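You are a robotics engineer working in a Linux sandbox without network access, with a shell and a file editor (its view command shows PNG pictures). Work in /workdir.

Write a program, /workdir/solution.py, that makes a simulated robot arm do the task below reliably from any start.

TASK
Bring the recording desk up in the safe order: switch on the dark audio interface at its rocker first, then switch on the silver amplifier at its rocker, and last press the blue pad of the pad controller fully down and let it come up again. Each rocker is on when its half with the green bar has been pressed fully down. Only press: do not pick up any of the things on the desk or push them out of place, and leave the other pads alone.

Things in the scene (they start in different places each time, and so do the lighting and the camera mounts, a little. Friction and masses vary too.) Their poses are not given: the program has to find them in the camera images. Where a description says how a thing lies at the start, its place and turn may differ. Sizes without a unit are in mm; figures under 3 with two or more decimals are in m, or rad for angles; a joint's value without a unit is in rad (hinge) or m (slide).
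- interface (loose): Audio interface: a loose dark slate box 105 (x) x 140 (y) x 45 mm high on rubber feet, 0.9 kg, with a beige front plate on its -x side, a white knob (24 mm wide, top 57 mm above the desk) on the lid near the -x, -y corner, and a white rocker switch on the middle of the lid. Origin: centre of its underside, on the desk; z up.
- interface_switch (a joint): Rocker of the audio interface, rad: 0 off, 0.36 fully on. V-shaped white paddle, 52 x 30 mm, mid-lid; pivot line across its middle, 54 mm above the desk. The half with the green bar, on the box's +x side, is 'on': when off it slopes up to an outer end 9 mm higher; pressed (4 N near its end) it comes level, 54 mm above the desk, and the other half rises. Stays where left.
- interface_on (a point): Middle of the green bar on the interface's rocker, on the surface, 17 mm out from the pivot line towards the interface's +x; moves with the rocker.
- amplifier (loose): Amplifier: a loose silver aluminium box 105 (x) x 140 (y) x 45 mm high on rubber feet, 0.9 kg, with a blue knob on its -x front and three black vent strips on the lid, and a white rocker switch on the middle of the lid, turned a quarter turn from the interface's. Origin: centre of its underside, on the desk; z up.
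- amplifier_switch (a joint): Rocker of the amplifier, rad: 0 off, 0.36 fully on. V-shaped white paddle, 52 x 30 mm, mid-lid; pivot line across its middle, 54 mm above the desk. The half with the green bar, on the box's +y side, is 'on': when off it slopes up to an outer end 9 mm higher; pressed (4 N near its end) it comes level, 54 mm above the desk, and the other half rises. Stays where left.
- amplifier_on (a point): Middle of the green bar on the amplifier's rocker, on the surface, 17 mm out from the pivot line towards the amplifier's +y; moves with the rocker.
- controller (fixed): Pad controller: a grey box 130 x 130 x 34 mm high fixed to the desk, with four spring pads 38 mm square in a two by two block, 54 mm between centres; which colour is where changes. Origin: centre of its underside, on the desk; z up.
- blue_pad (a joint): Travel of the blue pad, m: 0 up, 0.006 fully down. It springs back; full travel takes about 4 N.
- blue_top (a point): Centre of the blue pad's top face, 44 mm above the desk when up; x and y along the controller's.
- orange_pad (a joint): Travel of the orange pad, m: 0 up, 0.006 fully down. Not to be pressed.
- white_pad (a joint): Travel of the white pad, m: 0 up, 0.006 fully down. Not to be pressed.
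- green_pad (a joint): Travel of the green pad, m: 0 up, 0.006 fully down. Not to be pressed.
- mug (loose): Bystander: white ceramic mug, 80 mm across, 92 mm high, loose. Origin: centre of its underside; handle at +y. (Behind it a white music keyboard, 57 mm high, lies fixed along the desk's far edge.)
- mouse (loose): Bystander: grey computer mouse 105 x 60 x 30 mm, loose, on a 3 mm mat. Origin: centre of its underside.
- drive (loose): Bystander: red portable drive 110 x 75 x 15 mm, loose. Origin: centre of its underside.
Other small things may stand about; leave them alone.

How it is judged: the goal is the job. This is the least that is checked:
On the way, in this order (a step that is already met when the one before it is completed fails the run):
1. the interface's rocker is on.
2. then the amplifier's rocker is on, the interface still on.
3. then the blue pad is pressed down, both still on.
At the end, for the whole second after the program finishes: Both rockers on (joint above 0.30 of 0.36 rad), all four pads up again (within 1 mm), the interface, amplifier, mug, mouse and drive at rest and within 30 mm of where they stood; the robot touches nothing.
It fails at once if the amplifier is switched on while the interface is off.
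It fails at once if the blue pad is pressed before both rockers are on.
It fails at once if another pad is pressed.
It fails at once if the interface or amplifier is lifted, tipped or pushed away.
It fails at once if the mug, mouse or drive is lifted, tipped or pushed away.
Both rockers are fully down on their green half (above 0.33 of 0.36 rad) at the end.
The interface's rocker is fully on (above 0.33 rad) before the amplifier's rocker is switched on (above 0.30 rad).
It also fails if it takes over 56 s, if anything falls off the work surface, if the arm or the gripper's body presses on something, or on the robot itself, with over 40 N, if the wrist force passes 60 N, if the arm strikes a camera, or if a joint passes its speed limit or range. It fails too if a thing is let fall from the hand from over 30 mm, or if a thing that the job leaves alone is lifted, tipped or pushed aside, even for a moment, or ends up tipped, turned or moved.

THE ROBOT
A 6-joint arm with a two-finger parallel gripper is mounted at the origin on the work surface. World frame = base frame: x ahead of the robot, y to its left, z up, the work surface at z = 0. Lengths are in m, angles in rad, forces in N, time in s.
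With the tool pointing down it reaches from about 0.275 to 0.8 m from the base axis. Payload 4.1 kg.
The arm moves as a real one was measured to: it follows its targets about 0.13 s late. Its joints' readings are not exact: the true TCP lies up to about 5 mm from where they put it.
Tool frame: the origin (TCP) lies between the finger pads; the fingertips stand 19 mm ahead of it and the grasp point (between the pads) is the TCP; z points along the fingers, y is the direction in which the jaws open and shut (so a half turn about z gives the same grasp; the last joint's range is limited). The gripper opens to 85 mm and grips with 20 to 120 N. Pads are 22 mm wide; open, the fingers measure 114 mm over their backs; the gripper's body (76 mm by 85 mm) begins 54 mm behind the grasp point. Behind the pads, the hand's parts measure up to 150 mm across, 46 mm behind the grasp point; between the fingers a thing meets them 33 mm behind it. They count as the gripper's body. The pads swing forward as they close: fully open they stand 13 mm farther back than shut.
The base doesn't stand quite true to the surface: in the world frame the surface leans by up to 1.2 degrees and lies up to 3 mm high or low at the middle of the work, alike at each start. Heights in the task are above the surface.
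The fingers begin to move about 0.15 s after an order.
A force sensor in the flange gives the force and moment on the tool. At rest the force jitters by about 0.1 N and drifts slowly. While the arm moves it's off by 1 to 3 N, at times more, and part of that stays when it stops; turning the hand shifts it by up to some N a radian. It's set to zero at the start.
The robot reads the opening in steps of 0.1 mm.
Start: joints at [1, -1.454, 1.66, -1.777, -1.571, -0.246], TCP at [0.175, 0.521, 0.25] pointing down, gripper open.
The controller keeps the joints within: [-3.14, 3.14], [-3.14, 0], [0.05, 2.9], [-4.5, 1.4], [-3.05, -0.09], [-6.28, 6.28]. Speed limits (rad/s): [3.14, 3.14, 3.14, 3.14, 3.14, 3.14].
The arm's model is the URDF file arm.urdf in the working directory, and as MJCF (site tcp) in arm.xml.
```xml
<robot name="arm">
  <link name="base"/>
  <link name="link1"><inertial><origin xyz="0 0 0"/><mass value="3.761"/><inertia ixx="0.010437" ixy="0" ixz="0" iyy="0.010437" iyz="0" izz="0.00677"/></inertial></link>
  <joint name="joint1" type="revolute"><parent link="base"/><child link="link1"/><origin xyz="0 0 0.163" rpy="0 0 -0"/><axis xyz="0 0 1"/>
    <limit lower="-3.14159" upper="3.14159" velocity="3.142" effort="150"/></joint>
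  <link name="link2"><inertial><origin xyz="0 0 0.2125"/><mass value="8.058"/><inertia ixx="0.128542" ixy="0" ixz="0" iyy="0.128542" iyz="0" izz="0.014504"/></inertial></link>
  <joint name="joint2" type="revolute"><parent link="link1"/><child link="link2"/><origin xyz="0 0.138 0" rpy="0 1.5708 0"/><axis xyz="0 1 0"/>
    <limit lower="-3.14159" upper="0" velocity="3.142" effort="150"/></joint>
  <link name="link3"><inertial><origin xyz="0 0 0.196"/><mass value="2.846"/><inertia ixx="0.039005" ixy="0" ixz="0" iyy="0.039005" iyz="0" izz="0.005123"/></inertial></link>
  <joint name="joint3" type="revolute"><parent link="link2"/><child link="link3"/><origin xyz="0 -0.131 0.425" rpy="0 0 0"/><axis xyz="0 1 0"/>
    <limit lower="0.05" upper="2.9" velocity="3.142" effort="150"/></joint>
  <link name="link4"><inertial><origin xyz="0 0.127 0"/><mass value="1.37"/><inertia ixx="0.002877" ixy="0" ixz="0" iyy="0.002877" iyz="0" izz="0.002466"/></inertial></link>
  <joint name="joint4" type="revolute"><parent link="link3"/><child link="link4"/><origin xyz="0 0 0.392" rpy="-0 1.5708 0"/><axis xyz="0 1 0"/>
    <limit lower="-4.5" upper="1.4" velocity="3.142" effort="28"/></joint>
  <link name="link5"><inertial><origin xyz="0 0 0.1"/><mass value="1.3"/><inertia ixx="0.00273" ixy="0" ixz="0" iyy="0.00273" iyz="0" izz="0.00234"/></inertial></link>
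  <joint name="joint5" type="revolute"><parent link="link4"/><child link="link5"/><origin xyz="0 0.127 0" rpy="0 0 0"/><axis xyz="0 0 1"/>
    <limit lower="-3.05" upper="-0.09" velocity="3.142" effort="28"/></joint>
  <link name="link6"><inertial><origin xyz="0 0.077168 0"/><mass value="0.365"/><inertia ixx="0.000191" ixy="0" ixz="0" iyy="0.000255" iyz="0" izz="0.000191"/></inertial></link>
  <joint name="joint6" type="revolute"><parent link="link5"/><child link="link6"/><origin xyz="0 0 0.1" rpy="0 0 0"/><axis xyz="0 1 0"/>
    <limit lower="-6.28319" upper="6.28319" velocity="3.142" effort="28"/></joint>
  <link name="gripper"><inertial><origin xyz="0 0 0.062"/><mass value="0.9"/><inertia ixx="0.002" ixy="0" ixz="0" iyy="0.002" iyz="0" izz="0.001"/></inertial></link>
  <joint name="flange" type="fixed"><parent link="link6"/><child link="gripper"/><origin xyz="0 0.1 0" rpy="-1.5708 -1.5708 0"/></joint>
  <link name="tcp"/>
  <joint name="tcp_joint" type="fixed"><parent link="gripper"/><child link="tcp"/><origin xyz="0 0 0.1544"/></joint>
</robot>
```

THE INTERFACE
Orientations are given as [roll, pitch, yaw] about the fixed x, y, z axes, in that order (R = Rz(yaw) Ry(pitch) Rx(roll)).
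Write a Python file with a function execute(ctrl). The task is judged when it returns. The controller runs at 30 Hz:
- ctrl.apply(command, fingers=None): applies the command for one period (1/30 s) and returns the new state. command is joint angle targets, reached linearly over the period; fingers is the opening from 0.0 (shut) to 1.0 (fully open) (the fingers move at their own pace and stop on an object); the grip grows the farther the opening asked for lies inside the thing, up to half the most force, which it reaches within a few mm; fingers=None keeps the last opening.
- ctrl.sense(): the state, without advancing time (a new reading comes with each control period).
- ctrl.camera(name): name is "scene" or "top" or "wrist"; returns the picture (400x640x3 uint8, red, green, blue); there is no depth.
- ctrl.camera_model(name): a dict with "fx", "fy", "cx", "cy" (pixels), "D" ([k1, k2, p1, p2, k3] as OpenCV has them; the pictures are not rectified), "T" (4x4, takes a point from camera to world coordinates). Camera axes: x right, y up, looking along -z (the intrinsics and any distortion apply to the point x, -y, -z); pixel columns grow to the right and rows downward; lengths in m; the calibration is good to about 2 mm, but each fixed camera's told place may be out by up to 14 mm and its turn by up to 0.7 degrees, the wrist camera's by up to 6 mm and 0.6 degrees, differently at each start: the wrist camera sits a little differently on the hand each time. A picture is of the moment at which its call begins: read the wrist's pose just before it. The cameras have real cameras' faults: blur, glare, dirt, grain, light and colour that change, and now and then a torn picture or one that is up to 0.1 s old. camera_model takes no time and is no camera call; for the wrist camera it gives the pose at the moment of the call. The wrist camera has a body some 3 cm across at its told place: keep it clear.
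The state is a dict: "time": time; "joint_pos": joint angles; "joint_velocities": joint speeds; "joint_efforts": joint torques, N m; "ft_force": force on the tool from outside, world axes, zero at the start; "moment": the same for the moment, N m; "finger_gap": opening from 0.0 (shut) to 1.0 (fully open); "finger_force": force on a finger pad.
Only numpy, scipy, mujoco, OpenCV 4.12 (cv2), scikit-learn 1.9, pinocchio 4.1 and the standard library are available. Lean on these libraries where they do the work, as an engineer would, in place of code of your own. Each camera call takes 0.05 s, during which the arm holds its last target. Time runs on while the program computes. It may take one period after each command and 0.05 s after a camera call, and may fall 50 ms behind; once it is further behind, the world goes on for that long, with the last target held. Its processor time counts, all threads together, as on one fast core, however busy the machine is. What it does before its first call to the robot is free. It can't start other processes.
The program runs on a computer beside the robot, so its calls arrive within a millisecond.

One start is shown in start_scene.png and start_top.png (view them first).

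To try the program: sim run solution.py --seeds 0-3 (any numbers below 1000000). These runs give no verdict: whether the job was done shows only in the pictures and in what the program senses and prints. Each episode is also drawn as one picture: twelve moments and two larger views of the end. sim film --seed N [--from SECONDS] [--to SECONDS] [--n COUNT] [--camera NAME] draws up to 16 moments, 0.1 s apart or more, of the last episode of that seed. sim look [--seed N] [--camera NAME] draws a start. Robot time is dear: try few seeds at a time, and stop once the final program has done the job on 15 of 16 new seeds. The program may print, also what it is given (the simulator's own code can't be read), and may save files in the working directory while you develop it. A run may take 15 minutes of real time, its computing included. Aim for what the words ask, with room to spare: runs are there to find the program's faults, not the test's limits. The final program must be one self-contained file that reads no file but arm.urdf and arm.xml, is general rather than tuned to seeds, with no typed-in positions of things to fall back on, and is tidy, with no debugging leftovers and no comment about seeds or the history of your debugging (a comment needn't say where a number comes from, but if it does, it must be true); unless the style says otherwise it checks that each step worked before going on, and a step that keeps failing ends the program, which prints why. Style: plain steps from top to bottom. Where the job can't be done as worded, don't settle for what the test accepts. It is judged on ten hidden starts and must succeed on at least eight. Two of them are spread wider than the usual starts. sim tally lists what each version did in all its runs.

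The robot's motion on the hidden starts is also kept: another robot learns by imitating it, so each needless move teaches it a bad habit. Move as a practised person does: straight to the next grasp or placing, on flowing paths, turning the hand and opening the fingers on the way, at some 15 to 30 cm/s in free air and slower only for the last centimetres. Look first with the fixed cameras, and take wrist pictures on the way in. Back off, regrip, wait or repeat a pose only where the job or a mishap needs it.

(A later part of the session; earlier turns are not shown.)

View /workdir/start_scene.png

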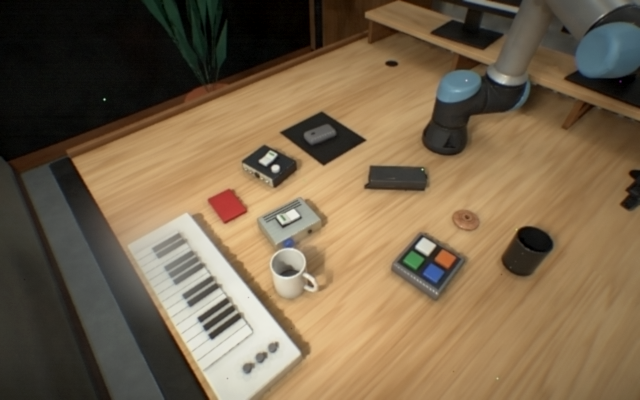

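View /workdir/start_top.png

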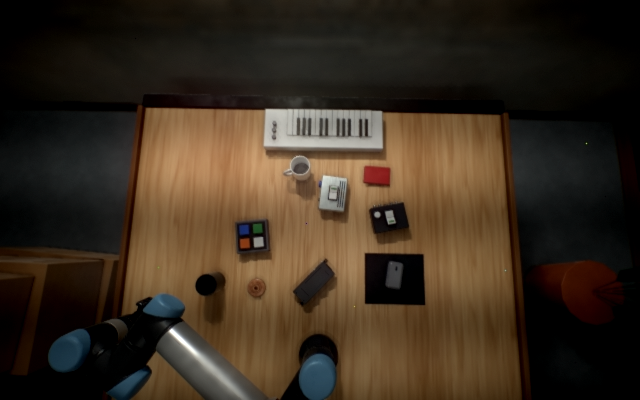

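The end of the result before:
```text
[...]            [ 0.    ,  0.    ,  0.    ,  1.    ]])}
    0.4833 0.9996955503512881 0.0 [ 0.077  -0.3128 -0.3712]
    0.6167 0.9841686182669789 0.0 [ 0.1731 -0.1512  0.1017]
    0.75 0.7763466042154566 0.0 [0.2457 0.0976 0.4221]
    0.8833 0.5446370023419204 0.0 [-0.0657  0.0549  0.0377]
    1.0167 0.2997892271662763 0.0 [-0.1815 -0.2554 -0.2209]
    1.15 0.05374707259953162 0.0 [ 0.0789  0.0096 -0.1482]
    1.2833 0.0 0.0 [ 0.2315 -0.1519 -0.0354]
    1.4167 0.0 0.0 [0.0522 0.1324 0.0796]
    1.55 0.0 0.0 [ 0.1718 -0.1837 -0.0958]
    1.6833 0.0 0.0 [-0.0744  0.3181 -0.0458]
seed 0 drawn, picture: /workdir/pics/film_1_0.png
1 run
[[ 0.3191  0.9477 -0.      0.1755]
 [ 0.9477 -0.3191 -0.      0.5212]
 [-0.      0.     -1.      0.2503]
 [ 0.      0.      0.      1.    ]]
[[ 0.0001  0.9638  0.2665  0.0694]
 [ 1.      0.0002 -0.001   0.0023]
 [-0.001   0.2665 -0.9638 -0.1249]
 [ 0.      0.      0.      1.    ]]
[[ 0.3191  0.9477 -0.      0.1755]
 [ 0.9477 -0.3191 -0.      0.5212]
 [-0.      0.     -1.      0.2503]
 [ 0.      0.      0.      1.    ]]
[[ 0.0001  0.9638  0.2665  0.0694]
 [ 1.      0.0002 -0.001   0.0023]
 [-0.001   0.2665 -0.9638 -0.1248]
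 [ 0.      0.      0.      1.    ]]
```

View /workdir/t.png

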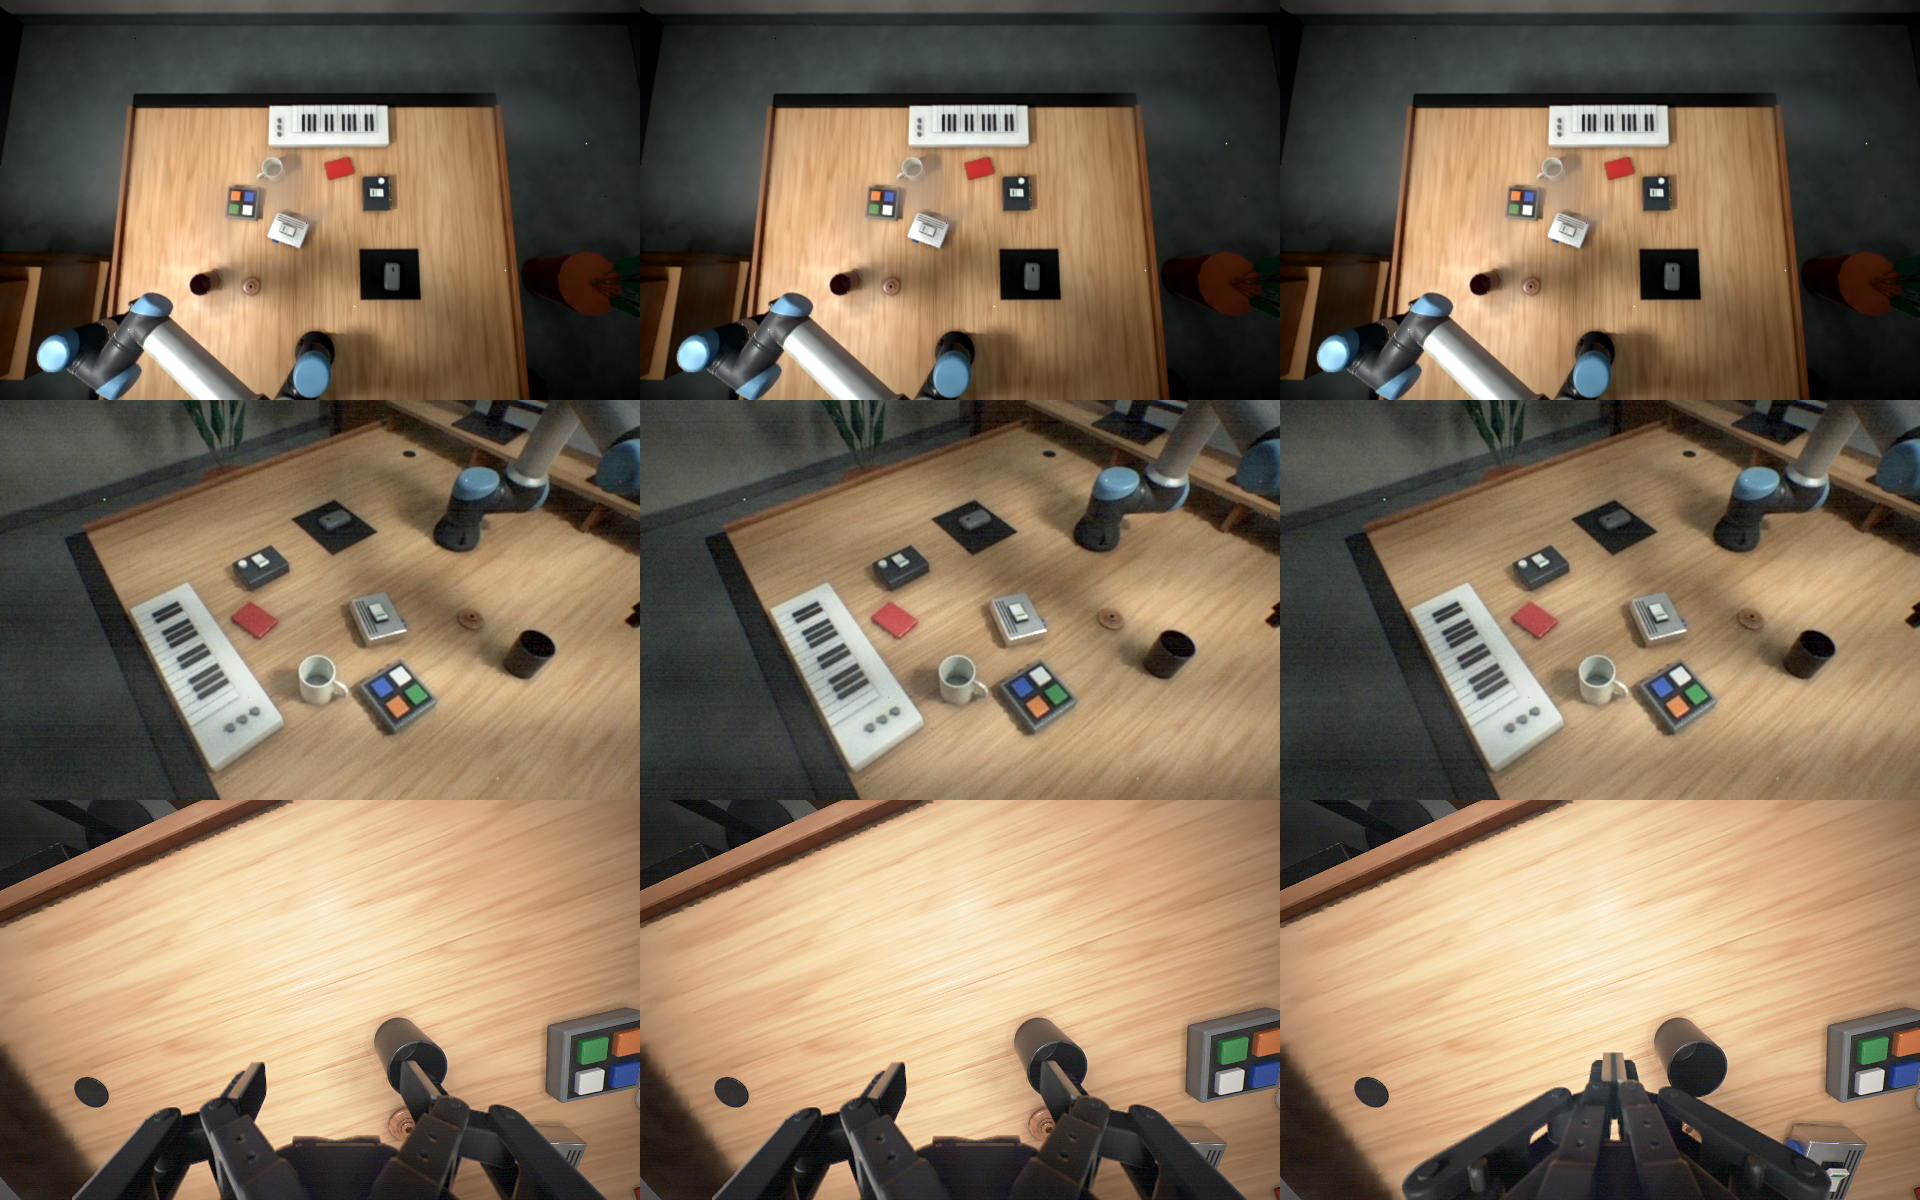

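```bash
cd /workdir; for s in $(seq 0 11); do f=$(sim look --seed $s --camera wrist | awk '{print $2}'); mv $f looks/wrist_$s.png; done
cat > u.py <<'E'
import numpy as np,cv2
def proj(m,P):
    T=np.array(m['T']);c=(P-T[:3,3])@T[:3,:3];x=c[...,0]/-c[...,2];y=c[...,1]/c[...,2];r=x*x+y*y;k=1+m['D'][0]*r+m['D'][1]*r*r
    return np.stack([m['fx']*x*k+m['cx'],m['fy']*y*k+m['cy']],-1)
def rect(m,im,cx,cy,z,half,res,yaw=0):
    a=np.arange(-half,half,res);X,Y=np.meshgrid(a,-a);c,s=np.cos(yaw),np.sin(yaw)
    uv=proj(m,np.stack([cx+c*X-s*Y,cy+s*X+c*Y,X*0+z],-1)).astype('f4')
    return cv2.remap(im,uv,None,cv2.INTER_CUBIC)
E
python3 -c "
from u import *
import pickle
im=[cv2.imread(f'looks/wrist_{s}.png')[200:] for s in range(12)]
cv2.imwrite('m.png',np.vstack([np.hstack(im[i:i+3]) for i in range(0,12,3)]))
d=pickle.load(open('data/p0.pkl','rb'))
cv2.imwrite('t.png',np.hstack([rect(d[c][0],np.mean(d[c][1],0).astype('u1'),.55,0,.05,.4,.001) for c in ['top','scene']])[...,::-1])
"
```

View /workdir/t.png

View /workdir/m.png

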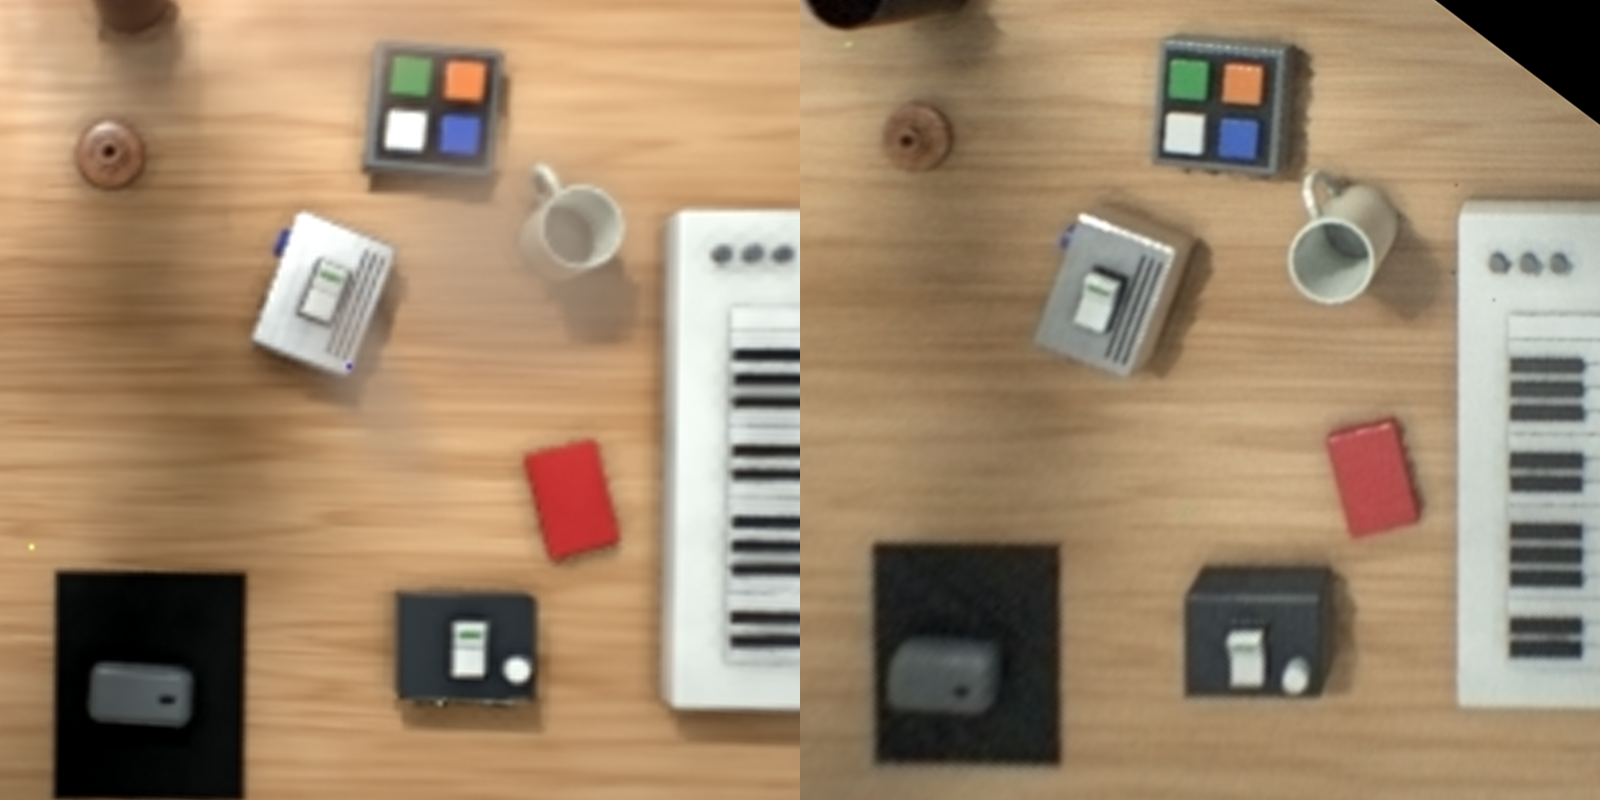

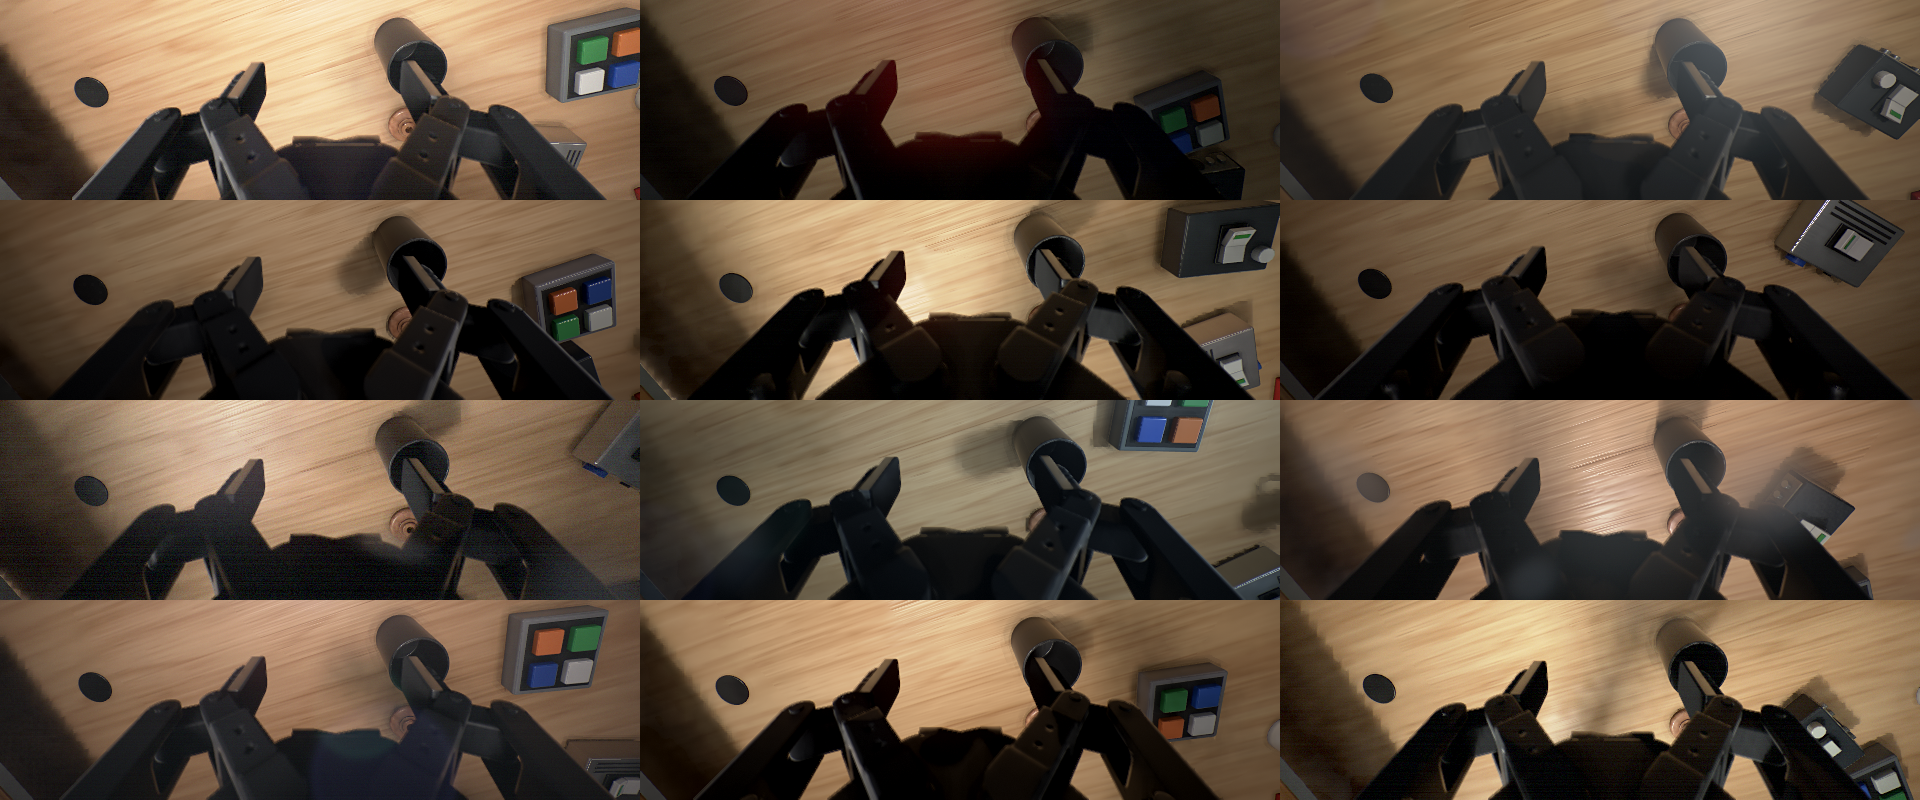

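```bash
cd /workdir; (cat u.py; cat <<'E'
import pickle, mujoco
from scipy.spatial.transform import Rotation as Ro
M=mujoco.MjModel.from_xml_path('arm.xml');D=mujoco.MjData(M)
def fk(q):
    D.qpos[:]=q;mujoco.mj_kinematics(M,D);mujoco.mj_comPos(M,D);R=D.site_xmat[0].reshape(3,3).copy();return D.site_xpos[0]+.019*R[:,2],R
def ik(p,yaw,q):
    Rt=Ro.from_euler('xyz',[np.pi,0,yaw]).as_matrix();J=np.zeros((6,6));q=q.copy()
    for _ in range(4):
        a,R=fk(q);mujoco.mj_jacSite(M,D,J[:3],J[3:],0);q+=np.linalg.solve(J,np.r_[p-a,Ro.from_matrix(Rt@R.T).as_rotvec()])
    return q
def execute(ctrl):
    log=[];pics=[];S={'q':ctrl.sense()['joint_pos']};p,R=fk(S['q']);S['x']=np.r_[p,np.arctan2(R[1,0],R[0,0])]
    def cmd(x,tag=''):
        S['x']=np.array(x);S['q']=ik(S['x'][:3],x[3],S['q']);s=ctrl.apply(S['q'],0.);log.append((tag,s['time'],S['x'],fk(s['joint_pos'])[0],s['ft_force'],s['moment']));return s
    def mv(x,T,tag='mv'):
        a=S['x'];n=int(T*30)
        for i in range(1,n+1):u=i/n;cmd(a+(np.array(x)-a)*u**3*(10-15*u+6*u*u),tag)
    def pic(tag):
        for _ in range(9):cmd(S['x'])
        m=ctrl.camera_model('wrist');q=ctrl.sense()['joint_pos'];im=ctrl.camera('wrist');pics.append((tag,m,fk(q),im));return m,im
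    for name,x,y,yaw,h in [('int',.606,-.237,0,.06),('amp',.466,.12,-.35,.06),('pad',.6,.264,-.1,.044)]:
        mv([x,y,.17,yaw],2.8);pic(name+'hi');mv([x,y,.12,yaw],.6);m,im=pic(name+'mid')
        r=rect(m,im,x,y,h,.04,.001).astype('f4');r=cv2.GaussianBlur(r,(0,0),1.5)
        g=r[...,2]-r[...,0] if name=='pad' else r[...,1]-np.maximum(r[...,0],r[...,2])
        mv([x-.04,y,.11,yaw],.6);m,im=pic(name+'back')
        r=rect(m,im,x,y,h,.04,.001).astype('f4');r=cv2.GaussianBlur(r,(0,0),1.5)
        g=r[...,2]-r[...,0] if name=='pad' else r[...,1]-np.maximum(r[...,0],r[...,2])
        v,u=np.nonzero(g>.5*g.max());x+=u.mean()/1e3-.04;y+=.04-v.mean()/1e3;print(name,x,y,g.max(),len(u))
        mv([x,y,h+.02,yaw],.7);pic(name+'low');f0=ctrl.sense()['ft_force']
        while S['x'][2]>h-.025:
            s=cmd(S['x']-[0,0,.008/30,0],name)
            if s['ft_force'][2]-f0[2]>11:break
        for _ in range(10):cmd(S['x'],name)
        mv([x,y,h+.02,yaw],.6,name);pic(name+'lowafter');mv([x-.04,y,.11,yaw],.6);pic(name+'after');mv([x,y,.17,yaw],.6)
    pickle.dump((log,pics),open('data/p1.pkl','wb'))
E
) > probe1.py; sim run probe1.py --seeds 0; python3 -c "
import pickle,cv2,numpy as np
np.set_printoptions(precision=2,suppress=True,linewidth=150)
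log,pics=pickle.load(open('data/p1.pkl','rb'))
im=[p[3] for p in pics]
cv2.imwrite('t.png',np.hstack([np.vstack(im[i:i+6]) for i in range(0,18,6)])[...,::-1])
for t,m,(p,R),_ in pics[::3]: print(t,R.T@(m['T'][:3,3]-p)*1e3)
for n in ['int','amp','pad']:
  L=[l for l in log if l[0]==n]
  for l in L[30:-34:3]+L[-34:-6]: print(n,'%.2f %.2f %.2f'%(l[1],l[2][2]*1e3,l[3][2]*1e3),(l[3]-l[2][:3])[:2]*1e3,l[4])
"; python3 -c "import matplotlib"
```

View /workdir/t.png

```text
seed 0: ran (36.47 s)
  peaks (forces smoothed over 0.04 s; joint_speed as a share of its limit): {'wrist_N': 29.6, 'joint_speed': 0.44}
  printed:
    int 0.6109109589041096 -0.2359794520547945 94.4301 146
    amp 0.4677279411764706 0.11938235294117647 81.21796 136
    pad 0.5967477302204929 0.2634033722438392 117.56946 1542
seed 0 drawn, picture: /workdir/pics/film_2_0.png
1 run
inthi [  69.35    2.27 -143.85]
intlow [  69.35    2.27 -143.85]
amphi [  69.35    2.27 -143.85]
amplow [  69.35    2.27 -143.84]
padhi [  69.35    2.27 -143.84]
padlow [  69.35    2.27 -143.85]
int 7.13 71.73 72.72 [0.01 0.  ] [ 5.26 -5.8   0.35]
int 7.23 70.93 71.92 [-0.   -0.01] [ 5.82 -5.55  0.31]
int 7.33 70.13 71.12 [ 0. -0.] [ 5.68 -5.93 -0.  ]
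int 7.43 69.33 70.32 [0. 0.] [ 5.87 -6.09  0.28]
int 7.53 68.53 69.52 [ 0. -0.] [ 6.05 -5.85  0.22]
int 7.63 67.73 68.71 [-0. -0.] [ 6.03 -5.94  0.36]
int 7.73 66.93 67.91 [-0.01 -0.  ] [ 6.09 -5.55  0.35]
int 7.83 66.13 67.11 [-0.    0.01] [ 5.87 -5.79  0.51]
int 7.93 65.33 66.32 [ 0. -0.] [ 6.33 -5.6   0.19]
int 8.03 64.53 65.51 [0. 0.] [ 5.77 -6.21  0.26]
int 8.13 63.73 64.71 [-0.    0.01] [ 6.15 -5.99 -0.03]
int 8.23 62.93 64.12 [0.09 0.  ] [ 4.62 -4.45  5.27]
int 8.33 62.13 63.44 [0.12 0.11] [ 4.23 -4.03  5.54]
int 8.43 61.33 62.67 [0.17 0.15] [ 4.4  -3.78  5.49]
int 8.53 60.53 61.87 [0.2  0.21] [ 4.87 -2.59  5.36]
int 8.63 59.73 61.07 [0.22 0.25] [ 5.13 -2.91  4.72]
int 8.73 58.93 60.27 [0.24 0.28] [ 5.66 -2.44  5.27]
int 8.83 58.13 59.47 [0.25 0.31] [ 5.33 -2.56  4.9 ]
int 8.90 57.60 58.92 [0.26 0.34] [ 5.25 -2.19  4.72]
int 8.93 57.33 58.65 [0.26 0.36] [ 4.98 -2.04  4.85]
int 8.97 57.07 58.38 [0.26 0.38] [ 5.15 -2.31  5.24]
int 9.00 56.80 58.12 [0.27 0.38] [ 5.28 -2.16  5.28]
int 9.03 56.53 57.88 [0.28 0.35] [ 4.66 -2.01  8.78]
int 9.07 56.27 57.77 [0.33 0.33] [ 2.35 -0.86 11.72]
int 9.10 56.27 57.69 [0.36 0.32] [ 0.87  0.33 14.77]
int 9.13 56.27 57.63 [0.38 0.31] [-0.27  0.75 17.04]
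int 9.17 56.27 57.61 [0.39 0.3 ] [-0.9   0.99 18.12]
int 9.20 56.27 57.60 [0.4  0.31] [-1.24  1.14 18.41]
int 9.23 56.27 57.59 [0.41 0.31] [-1.53  1.24 18.75]
int 9.27 56.27 57.58 [0.41 0.3 ] [-1.21  1.33 19.03]
int 9.30 56.27 57.59 [0.41 0.3 ] [-1.51  1.2  18.97]
int 9.33 56.27 57.58 [0.41 0.3 ] [-1.6   1.46 18.96]
int 9.37 56.27 57.59 [0.41 0.3 ] [-1.33  1.17 18.82]
int 9.40 56.27 57.59 [0.41 0.31] [-1.32  1.2  18.89]
int 9.43 56.30 57.59 [0.42 0.3 ] [-1.43  1.06 18.99]
int 9.47 56.54 57.59 [0.41 0.3 ] [-1.51  1.14 18.91]
int 9.50 57.11 57.61 [0.41 0.3 ] [-1.49  1.06 17.89]
int 9.53 58.08 57.67 [0.38 0.32] [ 0.13  0.31 15.17]
int 9.57 59.47 57.79 [0.33 0.35] [ 2.02 -0.76 10.38]
int 9.60 61.25 58.04 [0.27 0.36] [ 5.72 -3.43  2.93]
int 9.63 63.35 58.50 [0.12 0.22] [ 5.86 -6.35 -0.43]
int 9.67 65.68 59.39 [-0.01  0.13] [ 5.24 -6.79 -0.25]
int 9.70 68.13 60.77 [-0.06  0.1 ] [ 5.78 -6.34 -0.71]
int 9.73 70.59 62.50 [-0.07  0.06] [ 5.82 -6.11 -0.97]
int 9.77 72.92 64.53 [-0.06  0.05] [ 5.23 -5.86 -0.46]
int 9.80 75.02 66.72 [-0.04  0.03] [ 5.85 -5.82 -0.6 ]
amp 19.03 71.73 72.71 [0. 0.] [ 5.72 -8.85  0.13]
amp 19.13 70.93 71.91 [-0. -0.] [ 6.03 -8.72  0.37]
amp 19.23 70.13 71.12 [ 0. -0.] [ 5.61 -8.02  0.72]
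amp 19.33 69.33 70.32 [0. 0.] [ 5.23 -8.53 -0.28]
amp 19.43 68.53 69.52 [0. 0.] [ 5.56 -8.34  0.43]
amp 19.53 67.73 68.72 [0. 0.] [ 5.67 -8.45  0.25]
amp 19.63 66.93 67.92 [0. 0.] [ 6.05 -7.94  0.52]
amp 19.73 66.13 67.12 [0. 0.] [ 5.84 -8.36  0.93]
amp 19.83 65.33 66.31 [-0.   -0.01] [ 5.7  -8.37  0.44]
amp 19.93 64.53 65.52 [0. 0.] [ 5.61 -8.05  0.56]
amp 20.03 63.73 64.90 [0.14 0.09] [ 4.82 -7.27  4.79]
amp 20.13 62.93 64.18 [0.2 0.2] [ 5.01 -5.91  5.3 ]
amp 20.23 62.13 63.43 [0.25 0.26] [ 5.55 -5.55  5.02]
amp 20.33 61.33 62.65 [0.29 0.27] [ 5.98 -5.49  5.15]
amp 20.43 60.53 61.87 [0.32 0.3 ] [ 6.41 -6.75  4.87]
amp 20.53 59.73 61.08 [0.35 0.29] [ 6.96 -5.36  4.85]
amp 20.63 58.93 60.29 [0.36 0.31] [ 7.05 -5.35  4.54]
amp 20.73 58.13 59.49 [0.38 0.32] [ 6.91 -4.52  4.67]
amp 20.80 57.60 58.97 [0.38 0.34] [ 6.91 -5.4   4.76]
amp 20.83 57.33 58.69 [0.38 0.33] [ 6.95 -5.05  5.4 ]
amp 20.87 57.07 58.44 [0.39 0.34] [ 6.99 -4.66  4.65]
amp 20.90 56.80 58.17 [0.4  0.35] [ 7.15 -4.72  4.64]
amp 20.93 56.53 57.94 [0.44 0.36] [ 5.54 -4.47  9.35]
amp 20.97 56.27 57.81 [0.5  0.38] [ 2.58 -4.58 15.04]
amp 21.00 56.27 57.71 [0.55 0.38] [-0.22 -4.69 20.28]
amp 21.03 56.27 57.63 [0.59 0.39] [-1.93 -4.57 24.  ]
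amp 21.07 56.27 57.58 [0.62 0.39] [-3.23 -4.75 26.09]
amp 21.10 56.27 57.57 [0.63 0.39] [-4.03 -4.67 27.38]
amp 21.13 56.27 57.56 [0.64 0.4 ] [-4.14 -4.85 27.34]
amp 21.17 56.27 57.55 [0.64 0.4 ] [-4.48 -4.8  27.87]
amp 21.20 56.27 57.55 [0.64 0.39] [-4.48 -4.69 27.99]
amp 21.23 56.27 57.55 [0.65 0.4 ] [-4.27 -4.83 28.  ]
amp 21.27 56.27 57.55 [0.65 0.4 ] [-4.52 -4.72 28.05]
amp 21.30 56.27 57.55 [0.65 0.4 ] [-4.47 -4.65 27.99]
amp 21.33 56.30 57.55 [0.65 0.4 ] [-4.12 -5.01 28.02]
amp 21.37 56.54 57.55 [0.65 0.4 ] [-4.5  -4.83 27.83]
amp 21.40 57.11 57.57 [0.64 0.4 ] [-3.86 -4.65 26.83]
amp 21.43 58.08 57.64 [0.58 0.4 ] [-2.46 -5.   22.51]
amp 21.47 59.47 57.78 [0.52 0.39] [ 0.78 -4.96 14.72]
amp 21.50 61.25 58.08 [0.42 0.38] [ 5.99 -4.9   3.71]
amp 21.53 63.35 58.54 [0.18 0.2 ] [ 5.27 -8.14 -0.46]
amp 21.57 65.68 59.43 [-0.02  0.07] [ 6.02 -8.05 -1.11]
amp 21.60 68.13 60.80 [-0.08  0.03] [ 6.11 -8.57 -0.57]
amp 21.63 70.59 62.54 [-0.09  0.01] [ 5.83 -8.56 -1.21]
amp 21.67 72.92 64.57 [-0.07  0.  ] [ 5.85 -8.06 -1.19]
amp 21.70 75.02 66.76 [-0.04  0.  ] [ 5.25 -8.82 -0.67]
pad 30.93 55.73 56.72 [ 0.   -0.01] [ 5.81 -6.77  0.74]
pad 31.03 54.93 55.92 [-0. -0.] [ 5.53 -6.97  0.52]
pad 31.13 54.13 55.12 [ 0. -0.] [ 5.68 -6.96  0.61]
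pad 31.23 53.33 54.32 [ 0.01 -0.  ] [ 6.42 -6.3   0.39]
pad 31.33 52.53 53.52 [0. 0.] [ 6.11 -6.62  0.67]
pad 31.43 51.73 52.72 [-0.  0.] [ 5.96 -7.03  0.36]
pad 31.53 50.93 51.99 [0.04 0.01] [ 5.71 -6.75  1.69]
pad 31.63 50.13 51.22 [0.04 0.02] [ 5.39 -6.8   2.  ]
pad 31.73 49.33 50.46 [0.07 0.03] [ 5.63 -6.54  2.73]
pad 31.83 48.53 49.69 [0.08 0.04] [ 5.37 -6.54  2.66]
pad 31.93 47.73 48.92 [0.09 0.04] [ 5.14 -6.73  2.89]
pad 32.03 46.93 48.16 [0.11 0.05] [ 5.23 -6.67  3.64]
pad 32.13 46.13 47.39 [0.12 0.06] [ 4.96 -6.68  3.92]
pad 32.17 45.87 47.14 [0.13 0.06] [ 4.89 -6.6   4.24]
pad 32.20 45.60 46.88 [0.13 0.06] [ 4.98 -6.79  4.1 ]
pad 32.23 45.33 46.63 [0.14 0.06] [ 4.85 -6.6   4.06]
pad 32.27 45.07 46.38 [0.15 0.07] [ 4.44 -6.88  4.8 ]
pad 32.30 44.80 46.19 [0.18 0.08] [ 3.06 -7.33  9.3 ]
pad 32.33 44.53 46.09 [0.21 0.1 ] [ 0.96 -7.62 12.07]
pad 32.37 44.53 46.00 [0.23 0.11] [-0.84 -7.93 14.82]
pad 32.40 44.53 45.91 [0.25 0.12] [-1.76 -8.1  16.76]
pad 32.43 44.53 45.88 [0.26 0.13] [-2.33 -8.74 17.73]
pad 32.47 44.53 45.86 [0.27 0.13] [-2.85 -9.08 18.54]
pad 32.50 44.53 45.85 [0.27 0.13] [-3.17 -8.52 18.82]
pad 32.53 44.53 45.84 [0.27 0.13] [-2.96 -9.03 18.49]
pad 32.57 44.53 45.84 [0.28 0.13] [-3.36 -8.79 19.01]
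pad 32.60 44.53 45.85 [0.28 0.12] [-3.41 -8.89 19.08]
pad 32.63 44.53 45.84 [0.28 0.13] [-3.04 -9.25 18.67]
pad 32.67 44.53 45.84 [0.28 0.13] [-3.   -8.92 18.79]
pad 32.70 44.56 45.84 [0.28 0.13] [-3.15 -9.04 18.89]
pad 32.73 44.76 45.85 [0.28 0.13] [-3.4  -9.22 18.76]
pad 32.77 45.22 45.87 [0.28 0.13] [-2.65 -8.96 17.99]
pad 32.80 46.02 45.93 [0.26 0.13] [-2.08 -8.75 16.31]
pad 32.83 47.16 46.05 [0.21 0.12] [-0.73 -8.33 12.77]
pad 32.87 48.62 46.29 [0.18 0.1 ] [ 2.78 -7.54  6.93]
pad 32.90 50.34 46.67 [0.1  0.07] [ 4.68 -6.7   3.53]
pad 32.93 52.26 47.42 [0.08 0.06] [ 4.92 -7.2   3.19]
pad 32.97 54.27 48.54 [0.07 0.05] [ 5.06 -7.01  2.22]
pad 33.00 56.28 49.92 [0.04 0.03] [ 5.01 -6.82  2.05]
pad 33.03 58.19 51.52 [0.02 0.01] [ 5.08 -6.86  0.68]
pad 33.07 59.91 53.26 [0.   0.01] [ 5.92 -6.59 -0.26]
Traceback (most recent call last):
  File "<string>", line 1, in <module>
    import matplotlib
ModuleNotFoundError: No module named 'matplotlib'
```

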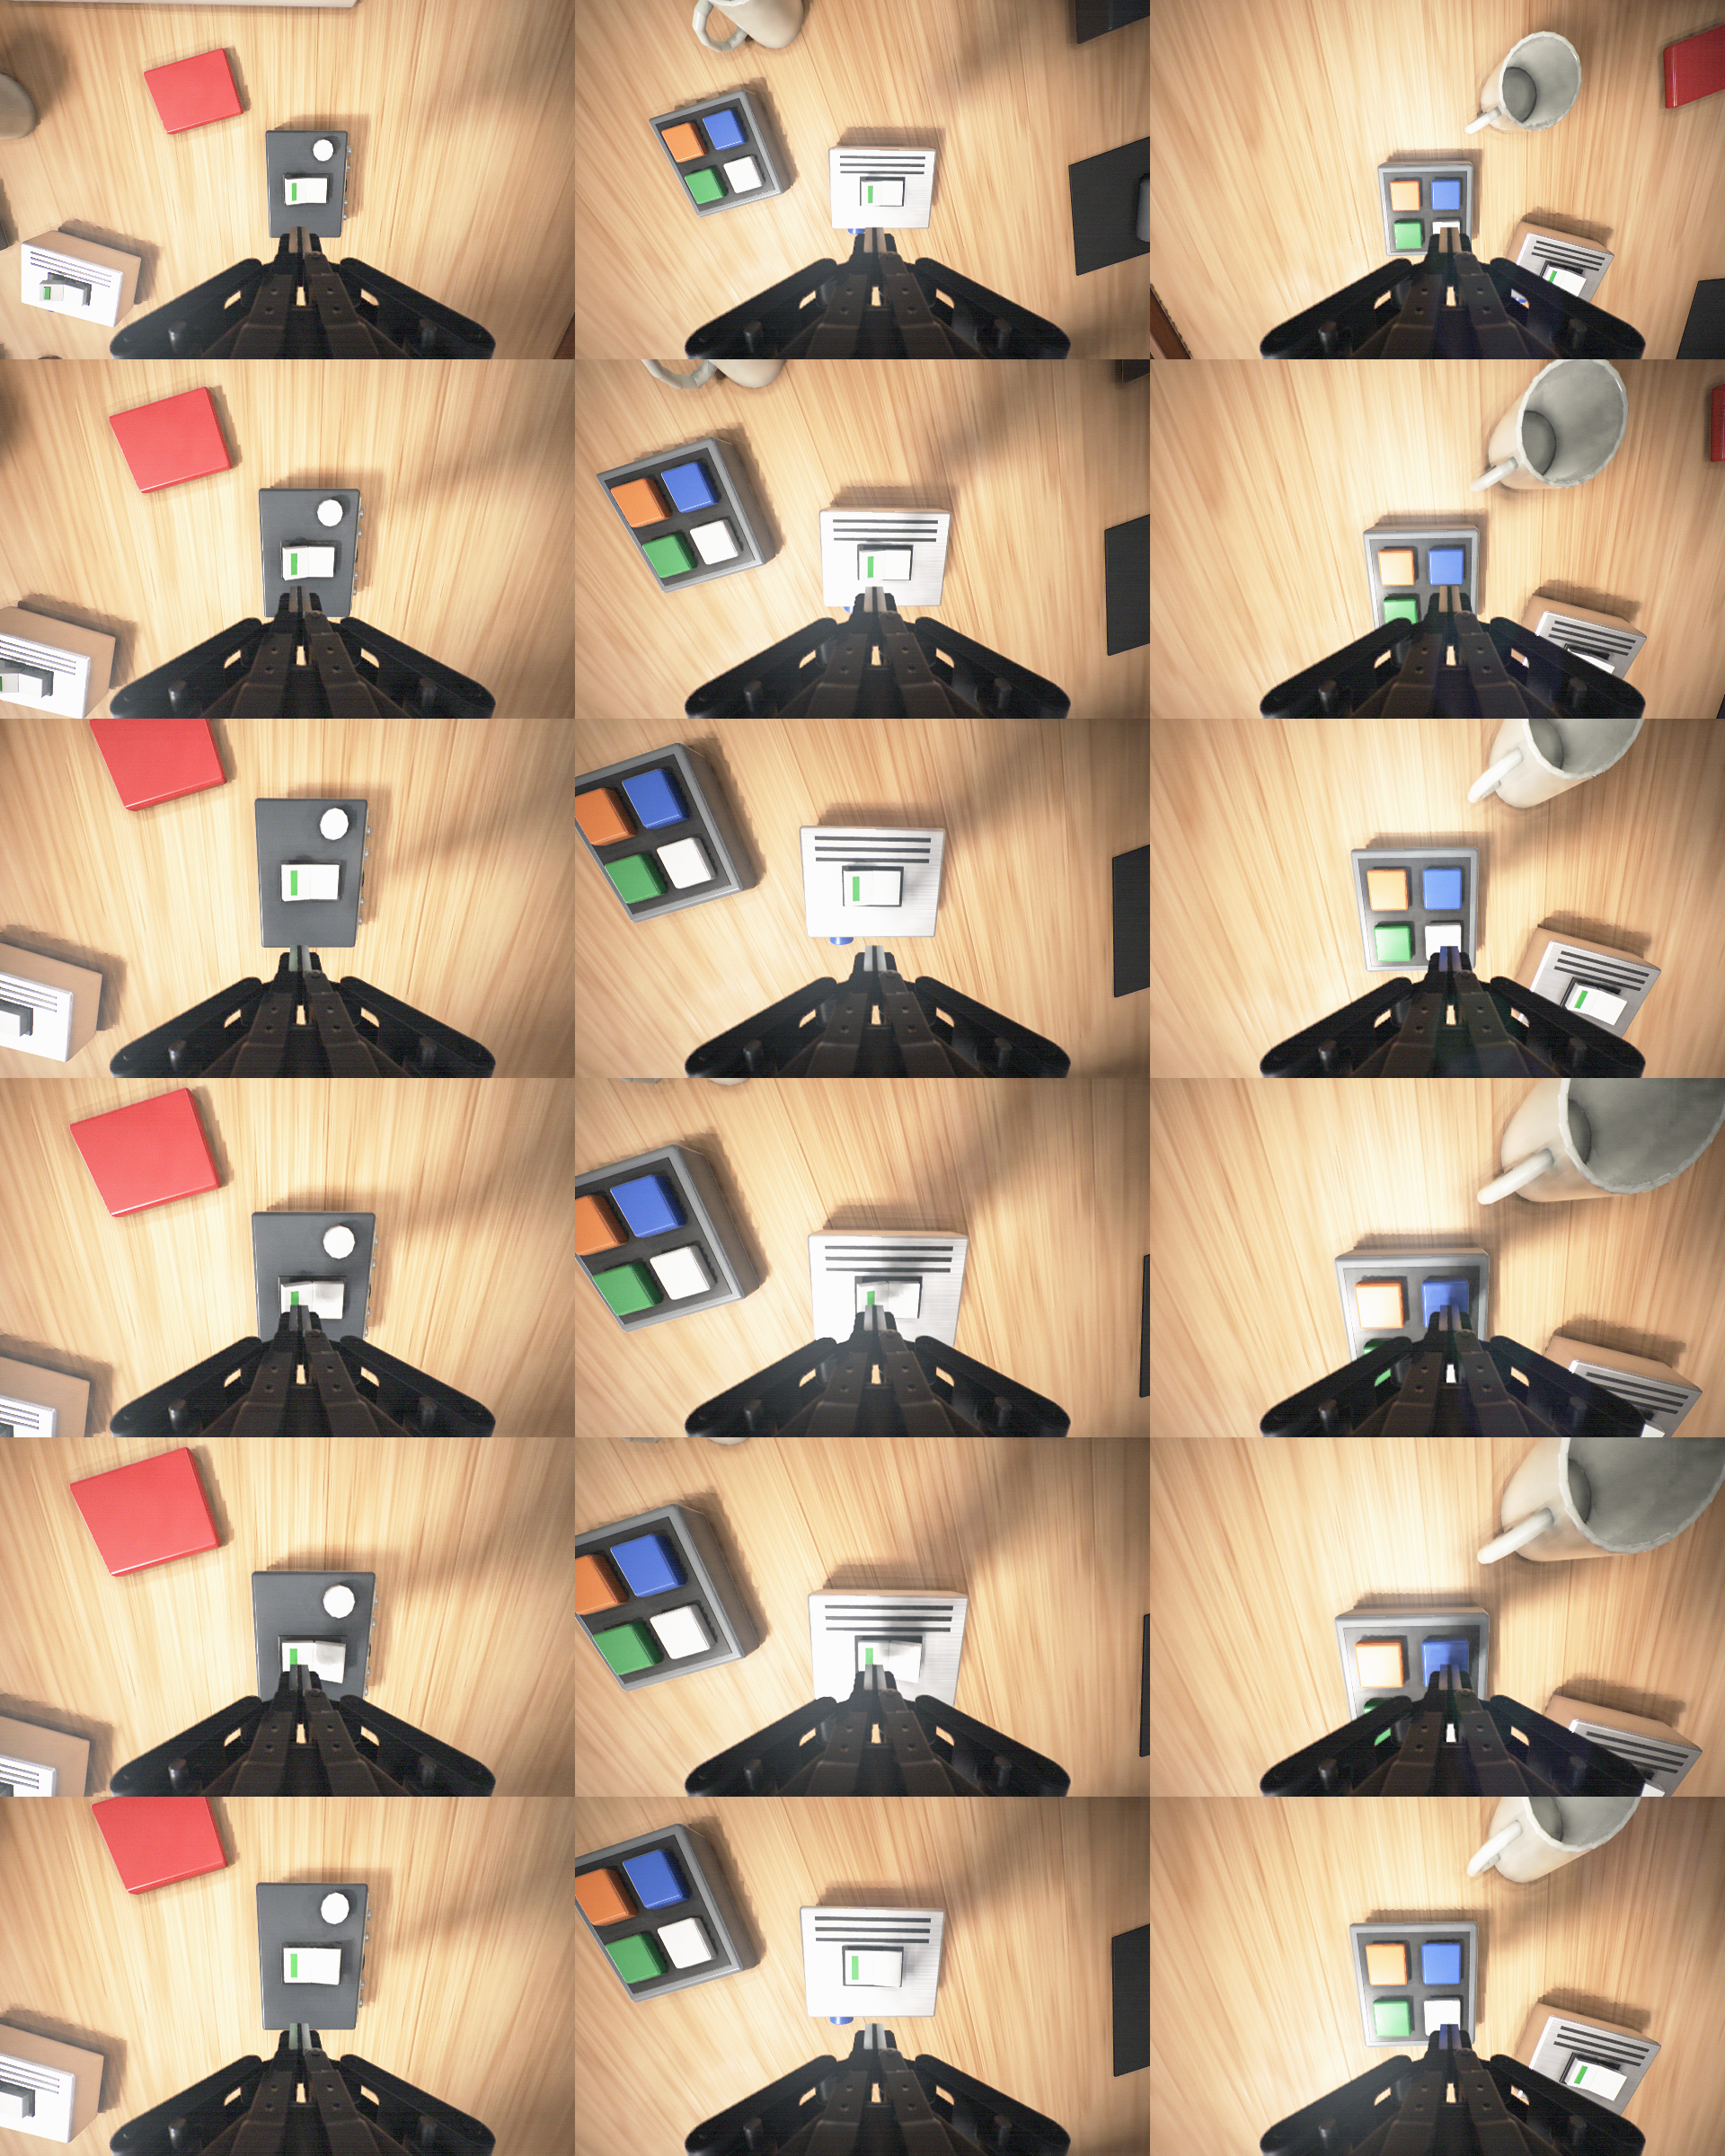

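```bash
cd /workdir; python3 -c "
from u import *
import pickle
log,pics=pickle.load(open('data/p1.pkl','rb'))
o=[]
for i,x,y,yaw,z in [(2,.6109,-.2525,np.pi/2,.0485),(8,.462,.1035,-.35,.0485),(14,.572,.293,-.1,.0415)]:
  r=rect(pics[i][1],pics[i][3],x,y,z,.09,.0003,yaw)
  for k in range(-80,81,10):
    p=int(300+k/.3);cv2.line(r,(p,0),(p,12),(0,0,0));cv2.line(r,(0,p),(12,p),(0,0,0))
  cv2.drawMarker(r,(300,300),(255,0,0));o.append(r)
f=[]
for i in (0,7,14):
  t,m,(p,R),im=pics[i]
  r=cv2.resize(im[230:330,273:393],None,fx=5,fy=5,interpolation=cv2.INTER_CUBIC)
  for q in [(11,7,0),(11,-7,0),(11,7,-37.5),(11,-7,-37.5)]:
    u=proj(m,p+R@np.array(q)/1e3);cv2.circle(r,(int((u[0]-272.5)*5),int((u[1]-229.5)*5)),3,(255,0,0),-1)
  f.append(r)
cv2.imwrite('t.png',np.vstack([np.hstack(o),np.hstack(f)])[...,::-1])
"
(for s in $(seq 24 79); do for c in top scene wrist; do f=$(sim look --seed $s --camera $c | awk '{print $2}'); mv $f looks/${c}_$s.png; done; done) 2>&1 | tail -3
```

View /workdir/t.png

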